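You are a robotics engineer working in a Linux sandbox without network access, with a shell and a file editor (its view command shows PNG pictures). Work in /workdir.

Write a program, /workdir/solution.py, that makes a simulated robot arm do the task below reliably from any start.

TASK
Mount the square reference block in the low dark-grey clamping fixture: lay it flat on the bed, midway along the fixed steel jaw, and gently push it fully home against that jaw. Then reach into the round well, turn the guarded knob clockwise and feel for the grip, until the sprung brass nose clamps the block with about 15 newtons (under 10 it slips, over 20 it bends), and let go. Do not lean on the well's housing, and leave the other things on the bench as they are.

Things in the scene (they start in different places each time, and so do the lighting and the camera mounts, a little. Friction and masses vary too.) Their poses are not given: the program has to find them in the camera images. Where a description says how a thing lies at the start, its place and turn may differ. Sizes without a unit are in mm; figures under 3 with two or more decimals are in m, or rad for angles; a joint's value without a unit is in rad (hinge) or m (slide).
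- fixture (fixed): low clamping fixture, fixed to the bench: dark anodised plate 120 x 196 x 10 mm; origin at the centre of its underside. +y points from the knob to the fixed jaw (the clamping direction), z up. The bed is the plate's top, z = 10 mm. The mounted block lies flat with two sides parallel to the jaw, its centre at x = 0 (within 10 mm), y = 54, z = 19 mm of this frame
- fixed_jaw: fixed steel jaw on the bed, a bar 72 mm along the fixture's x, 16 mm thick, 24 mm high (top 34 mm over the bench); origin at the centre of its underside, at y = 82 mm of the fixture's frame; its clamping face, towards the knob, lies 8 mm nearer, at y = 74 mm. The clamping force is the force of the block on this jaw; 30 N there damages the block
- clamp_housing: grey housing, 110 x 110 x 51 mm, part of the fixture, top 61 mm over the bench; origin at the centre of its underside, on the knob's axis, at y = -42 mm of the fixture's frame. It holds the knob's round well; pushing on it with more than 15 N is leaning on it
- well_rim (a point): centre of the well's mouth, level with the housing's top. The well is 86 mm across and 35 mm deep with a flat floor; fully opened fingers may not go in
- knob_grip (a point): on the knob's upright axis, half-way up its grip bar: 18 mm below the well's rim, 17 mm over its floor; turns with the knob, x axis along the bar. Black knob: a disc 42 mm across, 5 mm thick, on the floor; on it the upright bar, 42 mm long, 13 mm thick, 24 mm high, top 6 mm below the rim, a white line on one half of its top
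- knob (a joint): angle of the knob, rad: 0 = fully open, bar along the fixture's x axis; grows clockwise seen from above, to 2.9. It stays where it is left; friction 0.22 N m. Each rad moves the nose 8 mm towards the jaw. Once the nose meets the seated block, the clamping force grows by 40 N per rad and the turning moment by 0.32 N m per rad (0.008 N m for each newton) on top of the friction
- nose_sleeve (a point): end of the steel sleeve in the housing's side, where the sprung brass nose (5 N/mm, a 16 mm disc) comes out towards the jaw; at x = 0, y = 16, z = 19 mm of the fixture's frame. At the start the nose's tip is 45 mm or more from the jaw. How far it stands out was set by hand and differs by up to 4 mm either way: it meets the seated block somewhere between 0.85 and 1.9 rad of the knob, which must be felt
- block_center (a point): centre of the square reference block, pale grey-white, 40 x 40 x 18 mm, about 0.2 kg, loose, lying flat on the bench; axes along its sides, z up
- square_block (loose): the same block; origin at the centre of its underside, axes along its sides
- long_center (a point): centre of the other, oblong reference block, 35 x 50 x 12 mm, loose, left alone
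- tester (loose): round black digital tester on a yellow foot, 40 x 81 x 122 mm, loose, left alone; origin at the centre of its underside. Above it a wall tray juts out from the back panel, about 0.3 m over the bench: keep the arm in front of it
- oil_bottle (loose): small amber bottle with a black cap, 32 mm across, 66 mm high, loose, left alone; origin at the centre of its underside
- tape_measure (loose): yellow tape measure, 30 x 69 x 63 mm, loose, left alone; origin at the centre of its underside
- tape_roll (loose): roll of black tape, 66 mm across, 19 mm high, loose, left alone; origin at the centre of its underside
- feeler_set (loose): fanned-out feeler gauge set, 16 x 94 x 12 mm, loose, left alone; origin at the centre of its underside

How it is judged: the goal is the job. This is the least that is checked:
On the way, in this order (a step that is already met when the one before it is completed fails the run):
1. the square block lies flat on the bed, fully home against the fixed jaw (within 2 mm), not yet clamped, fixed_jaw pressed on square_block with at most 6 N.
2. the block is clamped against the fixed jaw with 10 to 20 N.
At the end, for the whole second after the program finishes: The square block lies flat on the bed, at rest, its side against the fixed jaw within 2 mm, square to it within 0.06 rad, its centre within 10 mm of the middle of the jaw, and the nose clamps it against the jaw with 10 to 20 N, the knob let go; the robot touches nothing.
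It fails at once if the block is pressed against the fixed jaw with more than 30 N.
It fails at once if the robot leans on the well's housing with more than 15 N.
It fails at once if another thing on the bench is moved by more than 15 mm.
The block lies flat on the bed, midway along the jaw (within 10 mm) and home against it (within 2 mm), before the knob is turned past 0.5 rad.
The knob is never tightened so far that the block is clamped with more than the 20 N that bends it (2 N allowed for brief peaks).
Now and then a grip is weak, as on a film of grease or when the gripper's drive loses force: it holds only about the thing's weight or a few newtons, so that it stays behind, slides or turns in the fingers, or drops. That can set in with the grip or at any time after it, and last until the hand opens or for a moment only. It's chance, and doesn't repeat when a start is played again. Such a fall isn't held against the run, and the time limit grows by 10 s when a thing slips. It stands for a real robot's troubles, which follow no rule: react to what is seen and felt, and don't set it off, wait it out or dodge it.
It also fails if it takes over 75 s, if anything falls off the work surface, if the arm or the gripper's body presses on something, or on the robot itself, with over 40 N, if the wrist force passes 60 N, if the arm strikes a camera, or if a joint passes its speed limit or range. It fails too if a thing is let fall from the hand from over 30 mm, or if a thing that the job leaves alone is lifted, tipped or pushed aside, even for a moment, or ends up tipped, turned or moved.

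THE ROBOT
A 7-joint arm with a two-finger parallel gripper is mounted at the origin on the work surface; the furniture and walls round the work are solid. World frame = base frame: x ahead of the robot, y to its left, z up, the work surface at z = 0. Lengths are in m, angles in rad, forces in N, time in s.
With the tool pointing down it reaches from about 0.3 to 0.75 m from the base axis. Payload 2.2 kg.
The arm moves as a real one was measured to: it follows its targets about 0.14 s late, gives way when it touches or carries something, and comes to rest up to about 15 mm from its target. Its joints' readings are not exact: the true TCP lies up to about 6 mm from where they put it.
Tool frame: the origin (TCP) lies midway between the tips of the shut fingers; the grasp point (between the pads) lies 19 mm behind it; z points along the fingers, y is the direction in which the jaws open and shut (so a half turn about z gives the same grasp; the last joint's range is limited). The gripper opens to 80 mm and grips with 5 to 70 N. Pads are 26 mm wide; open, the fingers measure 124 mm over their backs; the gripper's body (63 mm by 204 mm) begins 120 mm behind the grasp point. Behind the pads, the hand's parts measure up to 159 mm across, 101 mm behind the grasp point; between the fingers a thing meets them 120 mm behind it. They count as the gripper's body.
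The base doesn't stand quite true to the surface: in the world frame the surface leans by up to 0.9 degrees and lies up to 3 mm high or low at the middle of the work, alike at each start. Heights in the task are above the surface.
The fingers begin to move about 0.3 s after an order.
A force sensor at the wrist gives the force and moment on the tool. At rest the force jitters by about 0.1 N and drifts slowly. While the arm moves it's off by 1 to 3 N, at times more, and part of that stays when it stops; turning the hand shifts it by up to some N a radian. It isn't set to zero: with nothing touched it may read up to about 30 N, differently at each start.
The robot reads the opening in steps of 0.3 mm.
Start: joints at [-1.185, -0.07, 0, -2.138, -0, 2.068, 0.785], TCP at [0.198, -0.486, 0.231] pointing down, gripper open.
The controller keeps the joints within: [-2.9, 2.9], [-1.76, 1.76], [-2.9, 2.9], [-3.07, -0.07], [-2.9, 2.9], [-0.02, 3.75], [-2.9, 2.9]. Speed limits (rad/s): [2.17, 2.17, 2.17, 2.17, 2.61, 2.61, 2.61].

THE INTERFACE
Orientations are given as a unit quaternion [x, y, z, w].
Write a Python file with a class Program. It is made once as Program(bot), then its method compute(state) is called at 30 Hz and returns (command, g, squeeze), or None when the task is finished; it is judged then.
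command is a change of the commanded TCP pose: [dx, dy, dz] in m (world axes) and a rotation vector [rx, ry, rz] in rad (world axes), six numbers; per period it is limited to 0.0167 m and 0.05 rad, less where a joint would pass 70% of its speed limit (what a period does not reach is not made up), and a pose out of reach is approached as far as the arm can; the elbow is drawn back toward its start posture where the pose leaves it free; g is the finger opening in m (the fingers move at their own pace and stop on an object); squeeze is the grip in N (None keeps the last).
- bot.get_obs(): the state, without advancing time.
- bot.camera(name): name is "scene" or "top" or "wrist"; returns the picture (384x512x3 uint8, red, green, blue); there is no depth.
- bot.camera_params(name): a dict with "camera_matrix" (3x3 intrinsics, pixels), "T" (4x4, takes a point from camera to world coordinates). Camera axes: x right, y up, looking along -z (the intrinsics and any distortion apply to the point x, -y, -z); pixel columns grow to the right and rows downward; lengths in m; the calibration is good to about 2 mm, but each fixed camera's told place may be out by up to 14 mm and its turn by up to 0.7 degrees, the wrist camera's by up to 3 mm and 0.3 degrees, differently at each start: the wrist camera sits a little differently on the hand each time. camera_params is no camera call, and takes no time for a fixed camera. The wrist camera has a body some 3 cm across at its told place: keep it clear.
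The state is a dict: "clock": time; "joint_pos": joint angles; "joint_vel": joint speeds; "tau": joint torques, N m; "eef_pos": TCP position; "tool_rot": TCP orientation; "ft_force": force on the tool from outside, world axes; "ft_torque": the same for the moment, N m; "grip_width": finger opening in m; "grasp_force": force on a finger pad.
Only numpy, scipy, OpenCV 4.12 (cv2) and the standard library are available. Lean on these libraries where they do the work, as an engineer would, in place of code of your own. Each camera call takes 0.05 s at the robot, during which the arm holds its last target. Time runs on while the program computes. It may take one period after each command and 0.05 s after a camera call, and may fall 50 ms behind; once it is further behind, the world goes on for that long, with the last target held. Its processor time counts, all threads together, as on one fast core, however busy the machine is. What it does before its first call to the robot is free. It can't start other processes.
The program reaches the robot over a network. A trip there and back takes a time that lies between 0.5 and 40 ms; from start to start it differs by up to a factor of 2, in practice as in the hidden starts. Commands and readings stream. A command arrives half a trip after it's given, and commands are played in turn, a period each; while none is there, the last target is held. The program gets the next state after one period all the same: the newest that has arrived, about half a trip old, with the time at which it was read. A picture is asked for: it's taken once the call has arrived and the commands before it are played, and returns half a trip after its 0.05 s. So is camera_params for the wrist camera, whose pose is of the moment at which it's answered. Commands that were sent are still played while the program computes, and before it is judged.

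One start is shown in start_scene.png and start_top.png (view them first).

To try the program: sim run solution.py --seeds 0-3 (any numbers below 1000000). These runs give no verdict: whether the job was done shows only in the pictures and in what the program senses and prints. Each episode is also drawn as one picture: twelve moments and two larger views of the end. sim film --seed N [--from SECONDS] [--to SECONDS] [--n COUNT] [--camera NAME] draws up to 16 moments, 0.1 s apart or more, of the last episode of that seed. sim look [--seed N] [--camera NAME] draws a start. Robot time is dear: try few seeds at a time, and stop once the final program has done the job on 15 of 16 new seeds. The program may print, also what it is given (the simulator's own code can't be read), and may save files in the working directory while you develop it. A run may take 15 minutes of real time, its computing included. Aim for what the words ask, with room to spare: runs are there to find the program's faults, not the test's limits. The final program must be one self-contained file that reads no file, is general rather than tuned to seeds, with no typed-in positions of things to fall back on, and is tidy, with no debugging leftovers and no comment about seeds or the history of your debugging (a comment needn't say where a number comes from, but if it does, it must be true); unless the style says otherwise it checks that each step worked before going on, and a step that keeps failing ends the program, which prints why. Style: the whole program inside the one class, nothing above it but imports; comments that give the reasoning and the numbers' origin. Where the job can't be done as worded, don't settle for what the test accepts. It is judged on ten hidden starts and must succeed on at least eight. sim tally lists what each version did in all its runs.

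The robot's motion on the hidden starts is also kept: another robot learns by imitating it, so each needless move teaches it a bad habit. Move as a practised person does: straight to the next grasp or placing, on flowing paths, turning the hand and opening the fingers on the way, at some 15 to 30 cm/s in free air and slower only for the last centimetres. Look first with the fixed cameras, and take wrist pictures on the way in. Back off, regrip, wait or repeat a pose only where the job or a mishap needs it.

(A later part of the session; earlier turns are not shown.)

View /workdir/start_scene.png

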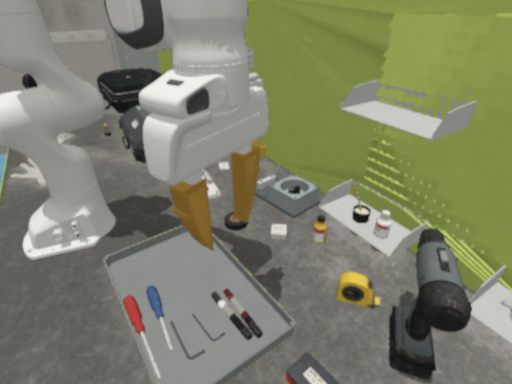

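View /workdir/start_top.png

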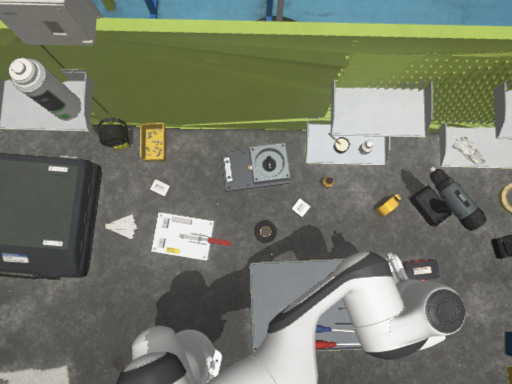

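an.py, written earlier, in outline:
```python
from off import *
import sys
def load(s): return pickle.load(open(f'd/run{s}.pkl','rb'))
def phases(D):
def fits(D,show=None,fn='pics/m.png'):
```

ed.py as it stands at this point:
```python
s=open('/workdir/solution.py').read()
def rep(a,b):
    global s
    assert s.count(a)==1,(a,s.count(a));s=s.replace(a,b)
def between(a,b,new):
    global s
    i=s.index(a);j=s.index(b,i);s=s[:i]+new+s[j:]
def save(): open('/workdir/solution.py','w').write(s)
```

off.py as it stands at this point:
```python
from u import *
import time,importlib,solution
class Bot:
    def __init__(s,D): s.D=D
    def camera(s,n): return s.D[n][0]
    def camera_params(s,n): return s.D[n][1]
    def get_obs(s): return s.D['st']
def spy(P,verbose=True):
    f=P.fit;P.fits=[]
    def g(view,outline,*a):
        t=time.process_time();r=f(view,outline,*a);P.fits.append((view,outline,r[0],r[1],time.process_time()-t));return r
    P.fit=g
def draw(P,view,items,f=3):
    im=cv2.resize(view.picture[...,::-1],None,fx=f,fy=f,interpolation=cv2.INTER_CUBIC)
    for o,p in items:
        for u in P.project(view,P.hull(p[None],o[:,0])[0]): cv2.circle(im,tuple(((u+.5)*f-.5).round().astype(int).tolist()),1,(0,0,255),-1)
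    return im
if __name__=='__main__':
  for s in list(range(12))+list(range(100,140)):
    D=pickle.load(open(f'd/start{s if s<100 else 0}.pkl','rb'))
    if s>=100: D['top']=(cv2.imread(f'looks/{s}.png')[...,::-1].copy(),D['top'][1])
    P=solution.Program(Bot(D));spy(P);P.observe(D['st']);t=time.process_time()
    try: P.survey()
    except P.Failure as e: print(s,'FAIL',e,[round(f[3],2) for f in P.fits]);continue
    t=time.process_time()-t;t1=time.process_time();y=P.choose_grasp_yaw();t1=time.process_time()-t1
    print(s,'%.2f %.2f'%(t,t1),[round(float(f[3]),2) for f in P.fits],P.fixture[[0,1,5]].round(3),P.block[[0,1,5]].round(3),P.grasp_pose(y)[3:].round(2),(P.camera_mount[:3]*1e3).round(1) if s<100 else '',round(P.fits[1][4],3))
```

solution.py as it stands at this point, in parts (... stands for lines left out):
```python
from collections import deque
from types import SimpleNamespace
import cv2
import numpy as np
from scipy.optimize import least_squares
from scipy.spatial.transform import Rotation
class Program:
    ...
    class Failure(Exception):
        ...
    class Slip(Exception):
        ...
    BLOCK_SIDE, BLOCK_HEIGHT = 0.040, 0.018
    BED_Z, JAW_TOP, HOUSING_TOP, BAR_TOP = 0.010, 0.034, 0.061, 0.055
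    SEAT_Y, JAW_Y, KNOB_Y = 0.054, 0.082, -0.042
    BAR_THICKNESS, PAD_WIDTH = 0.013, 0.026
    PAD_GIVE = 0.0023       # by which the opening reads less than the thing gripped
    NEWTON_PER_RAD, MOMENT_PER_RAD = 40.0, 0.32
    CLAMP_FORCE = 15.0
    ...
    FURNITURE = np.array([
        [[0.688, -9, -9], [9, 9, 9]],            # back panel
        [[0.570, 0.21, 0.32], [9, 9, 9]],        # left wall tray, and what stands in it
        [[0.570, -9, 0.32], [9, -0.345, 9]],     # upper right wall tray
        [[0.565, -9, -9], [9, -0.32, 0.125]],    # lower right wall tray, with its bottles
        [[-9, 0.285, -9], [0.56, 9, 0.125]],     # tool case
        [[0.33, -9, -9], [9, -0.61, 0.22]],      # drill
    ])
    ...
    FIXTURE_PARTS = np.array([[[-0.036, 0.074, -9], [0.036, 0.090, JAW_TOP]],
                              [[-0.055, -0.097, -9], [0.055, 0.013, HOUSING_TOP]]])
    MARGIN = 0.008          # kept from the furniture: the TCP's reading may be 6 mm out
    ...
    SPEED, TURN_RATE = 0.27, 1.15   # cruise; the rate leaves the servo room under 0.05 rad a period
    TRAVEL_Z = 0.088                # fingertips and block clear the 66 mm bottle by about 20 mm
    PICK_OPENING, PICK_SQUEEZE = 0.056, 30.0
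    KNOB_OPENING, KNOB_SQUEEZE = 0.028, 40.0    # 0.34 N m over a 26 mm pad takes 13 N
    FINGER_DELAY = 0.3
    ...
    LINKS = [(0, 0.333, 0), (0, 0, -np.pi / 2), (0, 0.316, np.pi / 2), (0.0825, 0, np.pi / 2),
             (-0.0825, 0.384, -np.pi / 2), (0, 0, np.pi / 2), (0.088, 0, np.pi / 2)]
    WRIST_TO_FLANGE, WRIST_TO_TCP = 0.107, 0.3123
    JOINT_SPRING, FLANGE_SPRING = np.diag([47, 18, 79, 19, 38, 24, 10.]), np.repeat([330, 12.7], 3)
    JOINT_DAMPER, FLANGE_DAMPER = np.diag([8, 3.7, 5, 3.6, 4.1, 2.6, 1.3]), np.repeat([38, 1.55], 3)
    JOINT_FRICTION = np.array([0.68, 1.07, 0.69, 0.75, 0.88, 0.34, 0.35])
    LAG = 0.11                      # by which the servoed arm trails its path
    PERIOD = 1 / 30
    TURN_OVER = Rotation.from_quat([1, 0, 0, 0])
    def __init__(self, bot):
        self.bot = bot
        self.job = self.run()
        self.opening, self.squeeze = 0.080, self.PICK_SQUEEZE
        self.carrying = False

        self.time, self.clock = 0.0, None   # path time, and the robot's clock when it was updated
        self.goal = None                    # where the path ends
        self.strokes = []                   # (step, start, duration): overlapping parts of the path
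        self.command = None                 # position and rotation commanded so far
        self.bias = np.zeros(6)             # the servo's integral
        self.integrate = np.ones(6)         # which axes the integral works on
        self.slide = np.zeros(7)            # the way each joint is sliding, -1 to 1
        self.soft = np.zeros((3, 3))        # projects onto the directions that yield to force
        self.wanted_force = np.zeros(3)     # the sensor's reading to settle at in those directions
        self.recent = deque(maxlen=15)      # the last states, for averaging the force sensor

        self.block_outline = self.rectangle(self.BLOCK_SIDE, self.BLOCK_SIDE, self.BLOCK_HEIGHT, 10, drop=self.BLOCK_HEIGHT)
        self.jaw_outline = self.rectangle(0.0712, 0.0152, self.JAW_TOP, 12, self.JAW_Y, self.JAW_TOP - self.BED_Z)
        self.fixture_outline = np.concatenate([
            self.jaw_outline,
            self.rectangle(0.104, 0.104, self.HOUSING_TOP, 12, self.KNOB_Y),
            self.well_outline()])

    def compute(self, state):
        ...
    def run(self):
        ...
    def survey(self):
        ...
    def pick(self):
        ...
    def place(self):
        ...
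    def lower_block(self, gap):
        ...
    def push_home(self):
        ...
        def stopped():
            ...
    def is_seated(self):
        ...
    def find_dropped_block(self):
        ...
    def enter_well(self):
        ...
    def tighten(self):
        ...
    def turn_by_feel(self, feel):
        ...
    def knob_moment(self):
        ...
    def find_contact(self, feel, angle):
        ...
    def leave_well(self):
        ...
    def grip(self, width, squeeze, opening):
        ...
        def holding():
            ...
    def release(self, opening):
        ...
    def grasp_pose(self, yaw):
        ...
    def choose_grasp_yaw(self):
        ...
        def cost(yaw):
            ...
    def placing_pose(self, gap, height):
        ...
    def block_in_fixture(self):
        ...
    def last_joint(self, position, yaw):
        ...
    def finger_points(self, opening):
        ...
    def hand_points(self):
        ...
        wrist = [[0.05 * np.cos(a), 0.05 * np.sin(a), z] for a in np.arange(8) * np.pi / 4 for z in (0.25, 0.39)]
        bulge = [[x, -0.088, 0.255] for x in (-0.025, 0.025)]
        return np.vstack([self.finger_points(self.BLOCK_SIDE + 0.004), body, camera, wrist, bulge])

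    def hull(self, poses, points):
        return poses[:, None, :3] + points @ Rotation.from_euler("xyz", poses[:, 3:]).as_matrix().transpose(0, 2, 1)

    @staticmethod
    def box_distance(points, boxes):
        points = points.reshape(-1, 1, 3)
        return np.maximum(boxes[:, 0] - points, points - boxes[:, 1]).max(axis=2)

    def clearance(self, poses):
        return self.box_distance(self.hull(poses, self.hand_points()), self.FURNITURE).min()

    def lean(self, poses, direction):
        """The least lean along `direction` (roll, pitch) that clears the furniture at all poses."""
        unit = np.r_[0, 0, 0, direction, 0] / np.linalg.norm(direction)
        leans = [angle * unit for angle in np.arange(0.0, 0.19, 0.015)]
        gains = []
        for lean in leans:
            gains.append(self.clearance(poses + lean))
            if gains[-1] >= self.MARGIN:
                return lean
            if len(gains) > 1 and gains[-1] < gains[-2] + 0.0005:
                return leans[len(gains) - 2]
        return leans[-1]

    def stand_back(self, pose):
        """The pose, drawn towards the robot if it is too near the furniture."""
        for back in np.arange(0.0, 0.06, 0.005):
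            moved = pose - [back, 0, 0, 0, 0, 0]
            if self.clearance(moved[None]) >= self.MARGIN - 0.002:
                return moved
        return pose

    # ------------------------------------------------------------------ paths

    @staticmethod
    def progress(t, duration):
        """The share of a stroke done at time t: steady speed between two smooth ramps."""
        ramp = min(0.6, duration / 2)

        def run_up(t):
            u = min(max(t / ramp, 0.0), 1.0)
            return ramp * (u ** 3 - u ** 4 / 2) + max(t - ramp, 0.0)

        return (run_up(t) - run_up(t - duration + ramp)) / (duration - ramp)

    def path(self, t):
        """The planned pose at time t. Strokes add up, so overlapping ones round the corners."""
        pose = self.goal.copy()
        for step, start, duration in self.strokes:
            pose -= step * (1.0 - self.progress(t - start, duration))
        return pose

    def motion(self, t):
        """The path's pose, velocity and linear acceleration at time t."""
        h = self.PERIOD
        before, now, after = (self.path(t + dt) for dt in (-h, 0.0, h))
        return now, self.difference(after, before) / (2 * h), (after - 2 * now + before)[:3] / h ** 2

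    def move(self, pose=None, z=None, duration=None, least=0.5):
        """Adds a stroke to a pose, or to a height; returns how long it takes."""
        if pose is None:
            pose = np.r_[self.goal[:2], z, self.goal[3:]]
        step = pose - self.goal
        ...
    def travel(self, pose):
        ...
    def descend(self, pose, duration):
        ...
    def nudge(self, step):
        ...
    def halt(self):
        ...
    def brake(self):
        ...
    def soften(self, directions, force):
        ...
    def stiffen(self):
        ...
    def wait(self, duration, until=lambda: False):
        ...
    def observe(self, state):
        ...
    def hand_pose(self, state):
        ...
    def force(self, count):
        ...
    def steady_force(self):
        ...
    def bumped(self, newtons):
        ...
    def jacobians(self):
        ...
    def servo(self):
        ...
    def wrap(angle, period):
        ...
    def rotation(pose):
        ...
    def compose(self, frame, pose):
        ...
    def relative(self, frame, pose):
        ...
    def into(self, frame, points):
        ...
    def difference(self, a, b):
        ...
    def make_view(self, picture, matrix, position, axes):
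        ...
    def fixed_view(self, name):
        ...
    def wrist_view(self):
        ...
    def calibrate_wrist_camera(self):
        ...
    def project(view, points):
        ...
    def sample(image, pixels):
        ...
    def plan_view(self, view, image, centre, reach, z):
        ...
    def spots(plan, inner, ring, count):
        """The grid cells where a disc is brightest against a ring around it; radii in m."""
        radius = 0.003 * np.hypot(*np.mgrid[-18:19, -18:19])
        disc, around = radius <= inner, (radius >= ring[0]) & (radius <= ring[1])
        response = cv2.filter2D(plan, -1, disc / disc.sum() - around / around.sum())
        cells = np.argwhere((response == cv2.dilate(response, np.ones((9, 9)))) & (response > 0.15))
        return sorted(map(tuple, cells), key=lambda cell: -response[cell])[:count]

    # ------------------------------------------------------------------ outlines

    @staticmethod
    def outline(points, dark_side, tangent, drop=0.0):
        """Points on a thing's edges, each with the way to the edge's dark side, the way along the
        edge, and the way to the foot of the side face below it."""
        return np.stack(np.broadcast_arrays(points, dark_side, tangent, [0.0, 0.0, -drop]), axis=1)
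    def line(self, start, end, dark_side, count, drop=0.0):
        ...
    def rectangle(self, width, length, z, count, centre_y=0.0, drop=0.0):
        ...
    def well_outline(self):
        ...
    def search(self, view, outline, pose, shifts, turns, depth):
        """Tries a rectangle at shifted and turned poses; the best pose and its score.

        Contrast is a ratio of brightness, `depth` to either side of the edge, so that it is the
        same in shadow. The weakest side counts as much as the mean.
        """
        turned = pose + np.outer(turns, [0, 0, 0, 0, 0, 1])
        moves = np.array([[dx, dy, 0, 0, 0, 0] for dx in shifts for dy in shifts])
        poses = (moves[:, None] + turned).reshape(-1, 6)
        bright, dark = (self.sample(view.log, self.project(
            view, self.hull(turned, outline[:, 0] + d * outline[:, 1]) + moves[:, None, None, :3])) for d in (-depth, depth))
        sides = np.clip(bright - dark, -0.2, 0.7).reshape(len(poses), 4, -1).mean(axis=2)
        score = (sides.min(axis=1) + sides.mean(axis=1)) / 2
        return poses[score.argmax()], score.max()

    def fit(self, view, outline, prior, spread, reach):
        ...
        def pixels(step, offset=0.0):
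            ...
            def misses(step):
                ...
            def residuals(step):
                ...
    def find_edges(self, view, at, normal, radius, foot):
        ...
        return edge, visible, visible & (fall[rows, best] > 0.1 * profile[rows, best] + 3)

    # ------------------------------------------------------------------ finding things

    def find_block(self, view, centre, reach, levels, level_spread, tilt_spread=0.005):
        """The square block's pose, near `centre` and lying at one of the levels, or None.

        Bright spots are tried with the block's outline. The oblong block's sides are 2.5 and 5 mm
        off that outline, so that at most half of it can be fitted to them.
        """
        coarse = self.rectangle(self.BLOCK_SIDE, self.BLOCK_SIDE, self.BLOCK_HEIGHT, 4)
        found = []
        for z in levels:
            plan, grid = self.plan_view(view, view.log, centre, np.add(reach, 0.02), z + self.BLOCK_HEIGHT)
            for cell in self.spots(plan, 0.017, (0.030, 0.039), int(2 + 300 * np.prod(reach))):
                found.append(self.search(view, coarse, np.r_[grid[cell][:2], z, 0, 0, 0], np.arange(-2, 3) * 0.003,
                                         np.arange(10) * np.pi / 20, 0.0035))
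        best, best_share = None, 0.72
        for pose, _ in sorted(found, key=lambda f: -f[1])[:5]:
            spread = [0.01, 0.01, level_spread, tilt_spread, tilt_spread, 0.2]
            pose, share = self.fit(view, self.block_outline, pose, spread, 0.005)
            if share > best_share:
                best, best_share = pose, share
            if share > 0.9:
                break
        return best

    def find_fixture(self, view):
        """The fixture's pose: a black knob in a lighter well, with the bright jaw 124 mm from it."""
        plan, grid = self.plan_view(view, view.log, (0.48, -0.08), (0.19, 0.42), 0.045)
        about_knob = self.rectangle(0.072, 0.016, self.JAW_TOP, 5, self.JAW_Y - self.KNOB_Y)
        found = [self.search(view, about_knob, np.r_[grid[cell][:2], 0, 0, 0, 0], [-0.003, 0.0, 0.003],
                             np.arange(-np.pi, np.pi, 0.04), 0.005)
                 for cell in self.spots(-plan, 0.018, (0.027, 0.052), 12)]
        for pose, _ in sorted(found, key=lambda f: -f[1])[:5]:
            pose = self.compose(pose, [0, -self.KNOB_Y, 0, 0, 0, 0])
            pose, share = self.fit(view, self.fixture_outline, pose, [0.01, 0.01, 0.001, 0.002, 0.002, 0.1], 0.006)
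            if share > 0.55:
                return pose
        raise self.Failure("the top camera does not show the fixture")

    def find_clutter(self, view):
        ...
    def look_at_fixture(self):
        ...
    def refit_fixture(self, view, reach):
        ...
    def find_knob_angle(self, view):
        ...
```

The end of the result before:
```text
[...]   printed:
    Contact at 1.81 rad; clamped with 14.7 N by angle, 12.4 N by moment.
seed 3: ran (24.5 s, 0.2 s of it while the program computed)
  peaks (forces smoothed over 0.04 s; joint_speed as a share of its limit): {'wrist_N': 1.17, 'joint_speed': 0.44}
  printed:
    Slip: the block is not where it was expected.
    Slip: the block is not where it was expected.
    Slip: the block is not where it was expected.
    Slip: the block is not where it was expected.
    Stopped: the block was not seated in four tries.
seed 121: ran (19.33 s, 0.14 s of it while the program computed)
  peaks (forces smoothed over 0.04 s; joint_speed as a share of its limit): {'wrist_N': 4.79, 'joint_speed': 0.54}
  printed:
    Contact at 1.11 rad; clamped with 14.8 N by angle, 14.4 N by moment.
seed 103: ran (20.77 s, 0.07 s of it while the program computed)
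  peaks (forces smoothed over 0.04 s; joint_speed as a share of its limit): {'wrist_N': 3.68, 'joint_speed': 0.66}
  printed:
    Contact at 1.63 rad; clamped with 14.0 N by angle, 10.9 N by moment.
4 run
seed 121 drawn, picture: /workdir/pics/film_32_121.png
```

```bash
cd /workdir; cat > feel.py <<'E'
from an import *
pan=[]
for s in sys.argv[1:]:
    D=load(s)
    if not D['feel']: continue
    L=[l for l in D['L'] if 'turn_by_feel' in l['phase']];G=lambda k:np.array([l['st'][k] for l in L]);a=D['v']['knob_zero_yaw']-np.array([l['pose'][5] for l in L])
    f=np.array(D['feel']);k=D['ev'][-1][1];m=np.interp(a,f[:,0],f[:,1]);z=np.array([P.rotation(l['pose']).apply([0,0,1]) for l in L])
    M=G('ft_torque');sel=a>a[0]+.1;F=G('ft_force')-D['v']['free_force']
    b=np.median(m[(a>k-.2)&(a<k)])
    pan.append((f'{s} knee {k:.2f} roll {L[0]["pose"][3]:.3f}: used, Mz, Mtool, model; F/100',a[sel],np.c_[m-b,M[:,2]-b,(M*z).sum(1)-b,.32*np.maximum(a-k,0),F[:,:2]/100][sel]))
plot(pan,H=1500//max(len(pan),4))
E
python3 an.py 3 | tail -12; python3 feel.py 0 11 121 103
```

View /workdir/pics/p.png

View /workdir/pics/m.png

```text
15.20 find_block 40 [ 0.639  -0.5284  0.0588 -0.0343  0.0673 -0.0351] share 0.60 rel [ 0.0674 -0.1178 -0.0453 -0.0394  0.1898 -0.866 ]
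15.20 find_block 40 [ 0.4813 -0.5573  0.061   0.      0.      1.2566] share 0.00 rel [-0.0593 -0.022  -0.0238  0.1165  0.0384  0.4286]
17.45 find_block 40 [ 0.5213 -0.4993  0.     -0.0004 -0.      0.835 ] share 1.00 rel 
19.66 find_block 40 [ 0.4963 -0.5663  0.      0.      0.      0.7854] share 0.00 rel [-0.061  -0.036  -0.0948  0.0829  0.0814 -0.042 ]
19.66 find_block 40 [ 0.4573 -0.5753  0.      0.      0.      0.4712] share 0.00 rel [-0.0938 -0.0135 -0.0903  0.0537  0.103  -0.3568]
20.84 find_block 40 [ 0.6493 -0.4193  0.061   0.      0.      0.3142] share 0.00 rel [ 0.1551 -0.0519 -0.0445  0.0376  0.117  -0.5141]
20.84 find_block 40 [ 0.4783 -0.5633  0.034   0.      0.      1.4137] share 0.00 rel [-0.068  -0.0213 -0.0502  0.1213  0.0198  0.5844]
20.84 find_block 40 [ 0.6341 -0.5253  0.0661 -0.0639  0.109  -0.0521] share 0.60 rel [ 0.067  -0.1127 -0.0374 -0.0711  0.2317 -0.8838]
20.84 find_block 40 [ 0.4813 -0.5573  0.061   0.      0.      1.2566] share 0.00 rel [-0.0593 -0.0218 -0.0238  0.1167  0.0384  0.4284]
20.84 find_block 40 [ 0.577  -0.5298  0.0522  0.1303 -0.0665  0.0157] share 0.54 rel [ 0.0243 -0.0726 -0.0442  0.1317  0.0563 -0.8148]
23.04 find_block 40 [ 0.5213 -0.4993  0.     -0.0004 -0.      0.8344] share 1.00 rel 
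None
```

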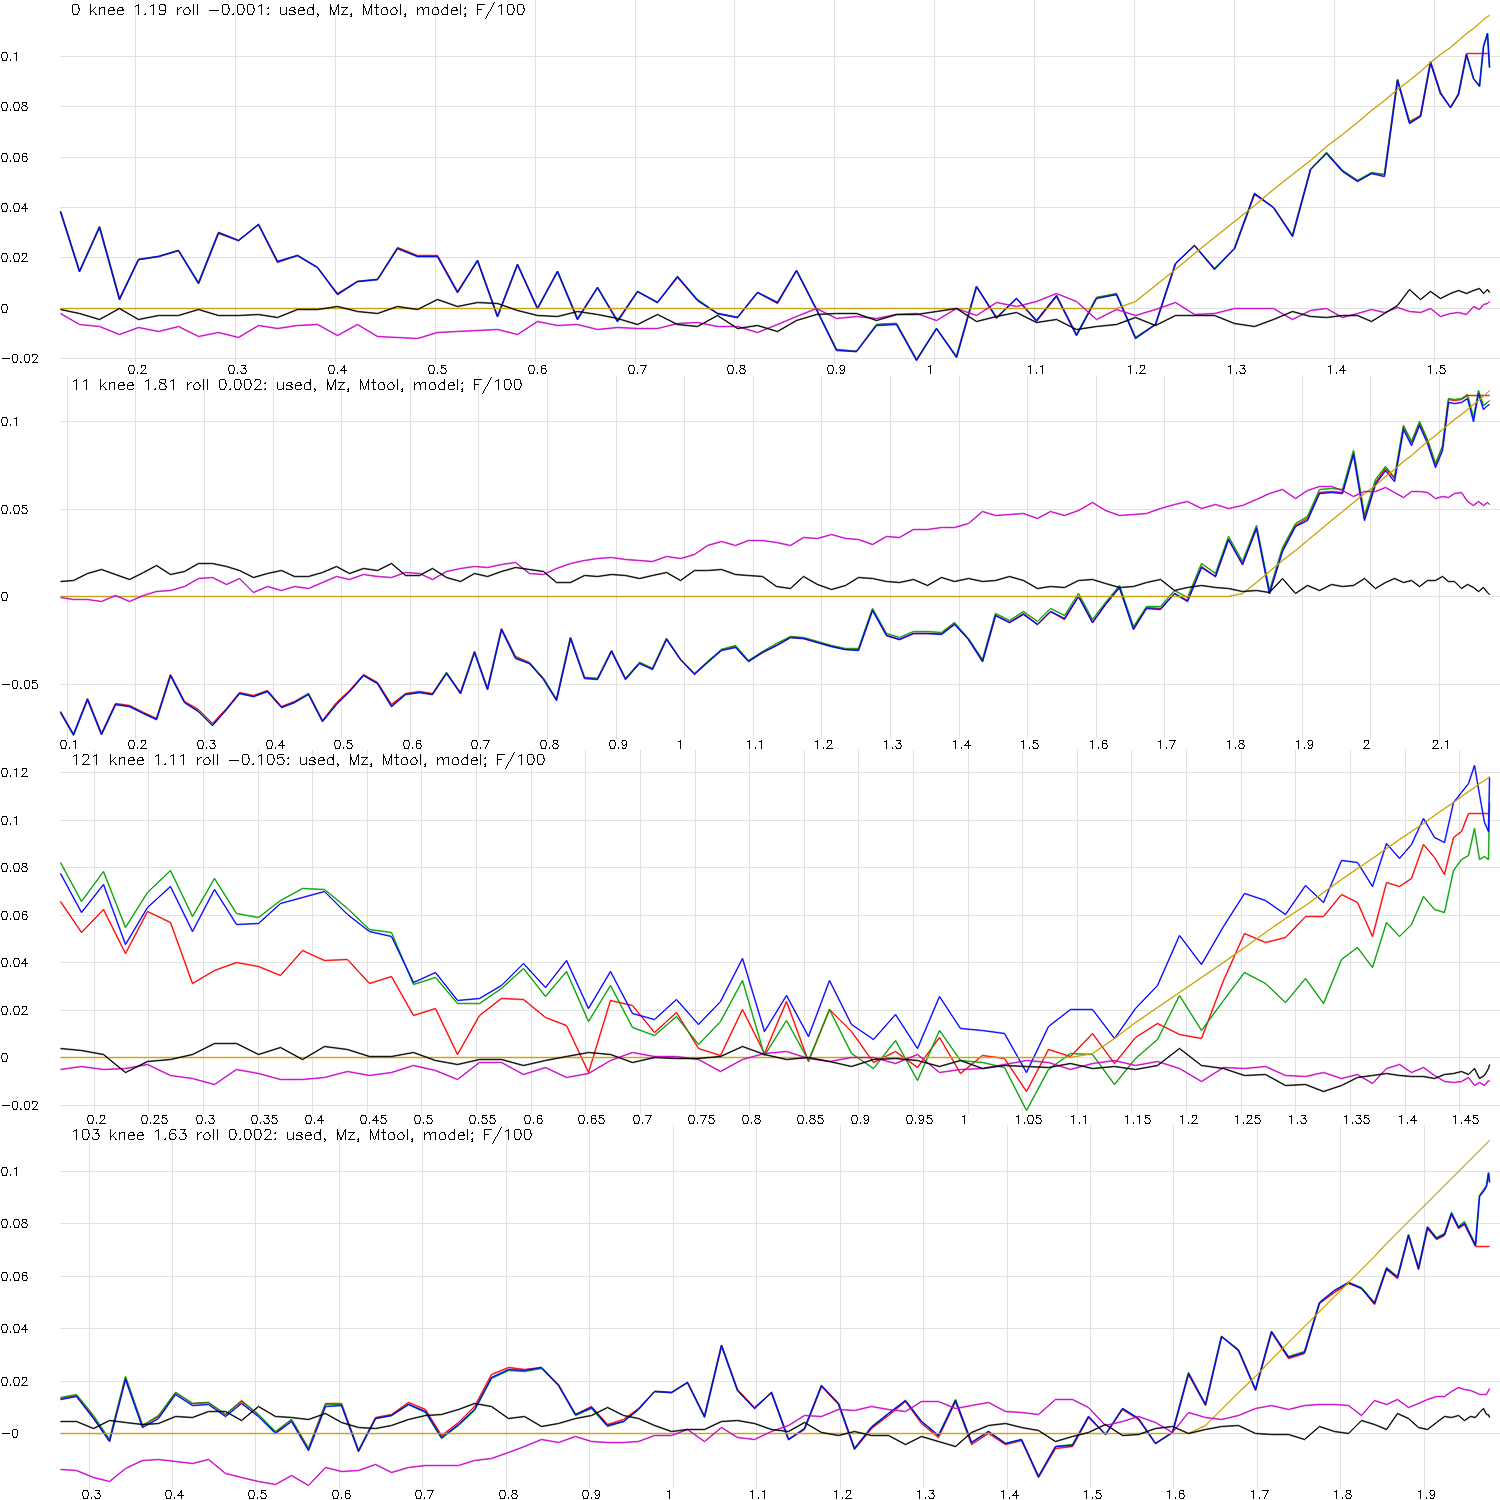

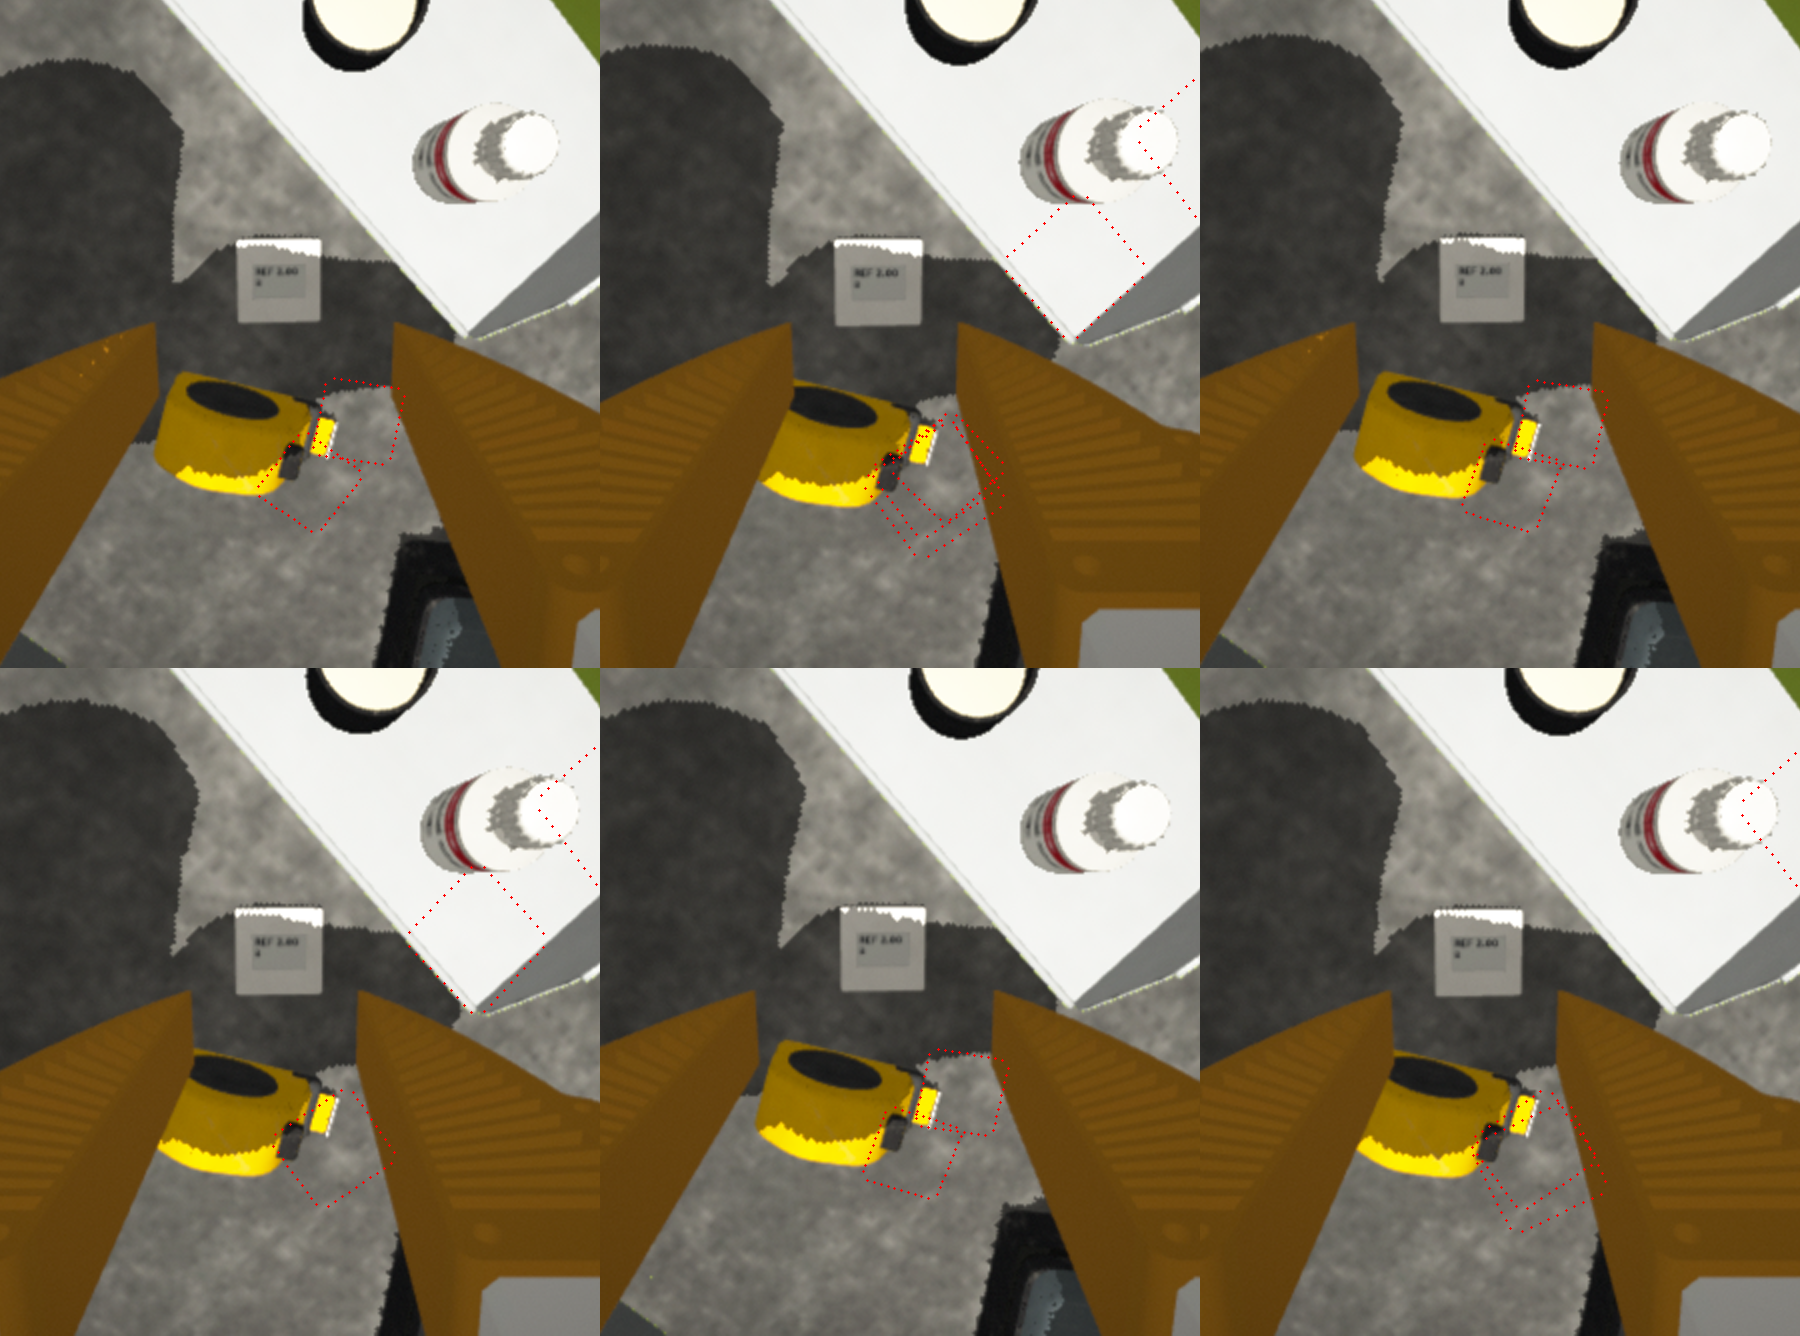

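```bash
cd /workdir; python3 - <<'E'
from ed import *
between('''        Bright spots are tried''','''        best, best_share = None''','''        Places where all four sides of a square are brighter inside than outside are tried with the
        block's outline. The oblong block's sides are 2.5 and 5 mm off that outline, so that at
        most half of it can be fitted to them.
        """
        found = []
        for z in levels:
            plan, grid = self.plan_view(view, view.log, centre, np.add(reach, 0.025), z + self.BLOCK_HEIGHT)
            sides = np.array([cv2.filter2D(plan, -1, kernel) for kernel in self.side_kernels])
            score = self.rectangle_score(sides.reshape(4, -1, *plan.shape))
            best_turn, score = score.argmax(axis=0), score.max(axis=0)
            found += [(np.r_[grid[cell][:2], z, 0, 0, best_turn[cell] * np.pi / 20], score[cell])
                      for cell in self.peaks(score, 5)]
''')
between('''    @staticmethod
    def spots(''','''    # ------------------------------------------------------------------ outlines''','''    @staticmethod
    def peaks(score, count):
        """The grid cells of the highest local maxima."""
        cells = np.argwhere((score == cv2.dilate(score, np.ones((7, 7)))) & (score > 0.12))
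        return sorted(map(tuple, cells), key=lambda cell: -score[cell])[:count]

    def side_kernel(self, angle):
        """A filter for the plan view: inside less outside, at the block's side that faces `angle`."""
        y, x = 0.003 * np.mgrid[-11:12, -11:12]
        out, along = x * np.cos(angle) + y * np.sin(angle), y * np.cos(angle) - x * np.sin(angle)
        inside, outside = (np.exp(-((out - self.BLOCK_SIDE / 2 - depth) / 0.002) ** 2) * (np.abs(along) < 0.016)
                           for depth in (-0.0035, 0.0035))
        return (inside / inside.sum() - outside / outside.sum()).astype(np.float32)

    @staticmethod
    def rectangle_score(sides):
        """From the contrast at four sides (first axis); the weakest counts twice as much as the mean.

        Contrast is the log of a ratio of brightness, so that it is the same in shadow.
        """
        sides = np.minimum(sides, 0.7)
        return (2 * sides.min(axis=0) + sides.mean(axis=0)) / 3

''')
rep('''        sides = np.clip(bright - dark, -0.2, 0.7).reshape(len(poses), 4, -1).mean(axis=2)
        score = (sides.min(axis=1) + sides.mean(axis=1)) / 2
''','''        score = self.rectangle_score(np.clip(bright - dark, -0.2, 0.7).reshape(len(poses), 4, -1).mean(axis=2).T)
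''')
rep('''        """Tries a rectangle at shifted and turned poses; the best pose and its score.

        Contrast is a ratio of brightness, `depth` to either side of the edge, so that it is the
        same in shadow. The weakest side counts as much as the mean.
        """''','''        """The best of a rectangle's shifted and turned poses, and its score, by the contrast
        `depth` to either side of its edges."""''')
rep('''        about_knob = self''','''        radius = 0.003 * np.hypot(*np.mgrid[-18:19, -18:19])
        knob, well = radius <= 0.018, (radius >= 0.027) & (radius <= 0.052)
        darkness = cv2.filter2D(plan, -1, well / well.sum() - knob / knob.sum())
        about_knob = self''')
rep('self.spots(-plan, 0.018, (0.027, 0.052), 12)','self.peaks(darkness, 14)')
rep('''        self.block_outline =''','''        self.side_kernels = [self.side_kernel(angle) for angle in np.arange(40) * np.pi / 20]
        self.block_outline =''')
save()
E
cat > t4.py <<'E'
from an import *
for s in sys.argv[1:]:
    D=load(s);seen=set()
    for f in D['fits']:
        if f['hand'] is None or f['t'] in seen or f['phase'] not in('find_block',''): continue
        seen.add(f['t']);Q=solution.Program(None);spy(Q);t=time.process_time();v=Q.make_view(f['pic'],*f['cam'])
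        print(s,Q.find_block(v,f['hand'][:2],(.05,.05),[0.],.004),[round(float(a[3]),2) for a in Q.fits],round(time.process_time()-t,3))
        if len(seen)>1: break
E
export OMP_NUM_THREADS=1; python3 t4.py 3 11 103 121 0; python3 off.py | sed 's/np.float64//g' | awk '{print $1,$2,$4,$5,$6,$7}' | paste - - - -
cat > t5.py <<'E'
from an import *
for s in sys.argv[1:]:
    D=load(s);L=D['L'];ph=[l['phase'] for l in L]
    if not D['feel']: continue
    i=[k for k,p in enumerate(ph) if 'turn_by_feel' in p];a=np.array([D['v']['knob_zero_yaw']-l['pose'][5] for l in L])
    M=np.array([l['st']['ft_torque']@P.rotation(l['pose']).apply([0,0,1]) for l in L]);gf=np.array([l['st']['grasp_force'] for l in L])
    j0=np.nonzero(gf[:i[0]]<.1)[0][-1];j1=i[-1]+np.nonzero(gf[i[-1]:]<.1)[0][0]
    free0=M[j0-14:j0-1].mean();free1=M[j1+2:j1+22].mean();end=M[i[-1]-2:j1-3].mean()
    k=D['ev'][-1][1];ii=np.array(i);s1=ii[(a[ii]>a[i[0]]+.1)&(a[ii]<k-.05)];c=np.polyfit(a[s1],M[s1],1)
    wind=a[ii][np.nonzero(M[ii]-free0>.19)[0][0]]-a[i[0]]
    print(s,'knob0 %.2f friction %.3f  drift %.3f (free %.3f) end-free %.3f -> %.1f N;  windup %.3f  knee %.2f over %.3f'%(a[i[0]],np.polyval(c,a[i[0]])-free0,c[0],(free1-free0)/(a[j1]-a[j0]),end-free1,(end-free1-.22)/.008,wind,k,a[j1-4]-k))
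E
python3 t5.py 0 11 121 103
```

```text
3 [ 0.5161 -0.4913 -0.0032  0.0001 -0.      0.8187] [0.0, 0.0, 1.0] 0.195
3 [ 0.5163 -0.4912 -0.002   0.0002 -0.0002  0.8207] [0.0, 1.0] 0.149
11 [ 0.4015  0.1904 -0.0012 -0.0002  0.      1.104 ] [1.0] 0.172
103 [ 0.6139  0.0214 -0.0004  0.0005  0.0009  0.7086] [1.0] 0.226
121 [ 0.5064 -0.3693 -0.0028 -0.0002 -0.0003 -0.0392] [1.0] 0.219
0 [ 0.4799 -0.3004 -0.002  -0.0013 -0.0002  1.1854] [1.0] 0.224
0 None [0.32, 0.55, 0.23, 0.23, 0.0] 0.37
0 1.01 [1.0, 0.73, 1.0] [	1 0.80 [0.98, 0.84, 1.0] [	2 0.70 [1.0, 0.59, 1.0] [	3 0.72 [1.0, 0.69, 1.0] [
4 0.70 [0.98, 0.76, 1.0] [	5 0.71 [1.0, 0.84, 1.0] [	6 0.71 [1.0, 0.7, 1.0] [	7 0.71 [1.0, 0.73, 1.0] [
8 0.71 [1.0, 0.71, 1.0] [	9 0.71 [1.0, 0.71, 1.0] [	10 0.72 [1.0, 0.84, 1.0] [	11 0.73 [1.0, 0.8, 1.0] [
100 0.85 [1.0, 0.8, 1.0] [	101 0.73 [1.0, 0.87, 1.0] [	102 0.74 [1.0, 0.78, 1.0] [	103 0.72 [1.0, 0.8, 1.0] [
104 0.72 [1.0, 0.69, 1.0] [	105 0.75 [1.0, 0.8, 1.0] [	106 0.81 [1.0, 0.8, 1.0] [	107 0.78 [1.0, 0.8, 1.0] [
108 0.78 [1.0, 0.8, 1.0] [	109 0.74 [1.0, 0.7, 0.97] [	110 0.75 [1.0, 0.9, 1.0] [	111 0.73 [1.0, 0.68, 0.97] [
112 0.76 [1.0, 0.73, 1.0] [	113 0.76 [1.0, 0.8, 1.0] [	114 0.78 [1.0, 0.8, 1.0] [	115 0.84 [1.0, 0.79, 1.0] [
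116 0.77 [1.0, 0.74, 1.0] [	117 0.90 [1.0, 0.62, 1.0] [	118 1.15 [1.0, 0.84, 1.0] [	119 1.10 [1.0, 0.77, 1.0] [
120 0.90 [1.0, 0.81, 1.0] [	121 0.98 [1.0, 0.77, 0.9, 0.42,	122 1.12 [1.0, 0.7, 1.0] [	123 1.09 [1.0, 0.83, 1.0] [
124 1.11 [1.0, 0.78, 1.0] [	125 1.15 [1.0, 0.8, 1.0] [	126 1.16 [1.0, 0.67, 0.97] [	127 1.06 [1.0, 0.77, 1.0] [
128 1.04 [1.0, 0.7, 1.0] [	129 0.74 [1.0, 0.62, 1.0] [	130 0.80 [1.0, 0.91, 1.0] [	131 0.76 [1.0, 0.75, 1.0] [
132 0.74 [1.0, 0.73, 1.0] [	133 0.77 [1.0, 0.88, 1.0] [	134 0.76 [1.0, 0.8, 1.0] [	135 0.77 [1.0, 0.77, 1.0] [
136 0.75 [1.0, 0.69, 1.0] [	137 0.76 [1.0, 0.78, 1.0] [	138 0.73 [1.0, 0.77, 1.0] [	139 0.73 [1.0, 0.88, 1.0] [
0 knob0 0.02 friction 0.226  drift -0.035 (free -0.027) end-free 0.336 -> 14.5 N;  windup 0.006  knee 1.19 over 0.368
11 knob0 -0.02 friction 0.235  drift 0.041 (free 0.031) end-free 0.358 -> 17.2 N;  windup 0.008  knee 1.81 over 0.368
121 knob0 0.06 friction 0.223  drift -0.076 (free -0.059) end-free 0.344 -> 15.5 N;  windup 0.029  knee 1.11 over 0.372
103 knob0 0.15 friction 0.235  drift -0.006 (free -0.009) end-free 0.321 -> 12.6 N;  windup 0.046  knee 1.63 over 0.351
```

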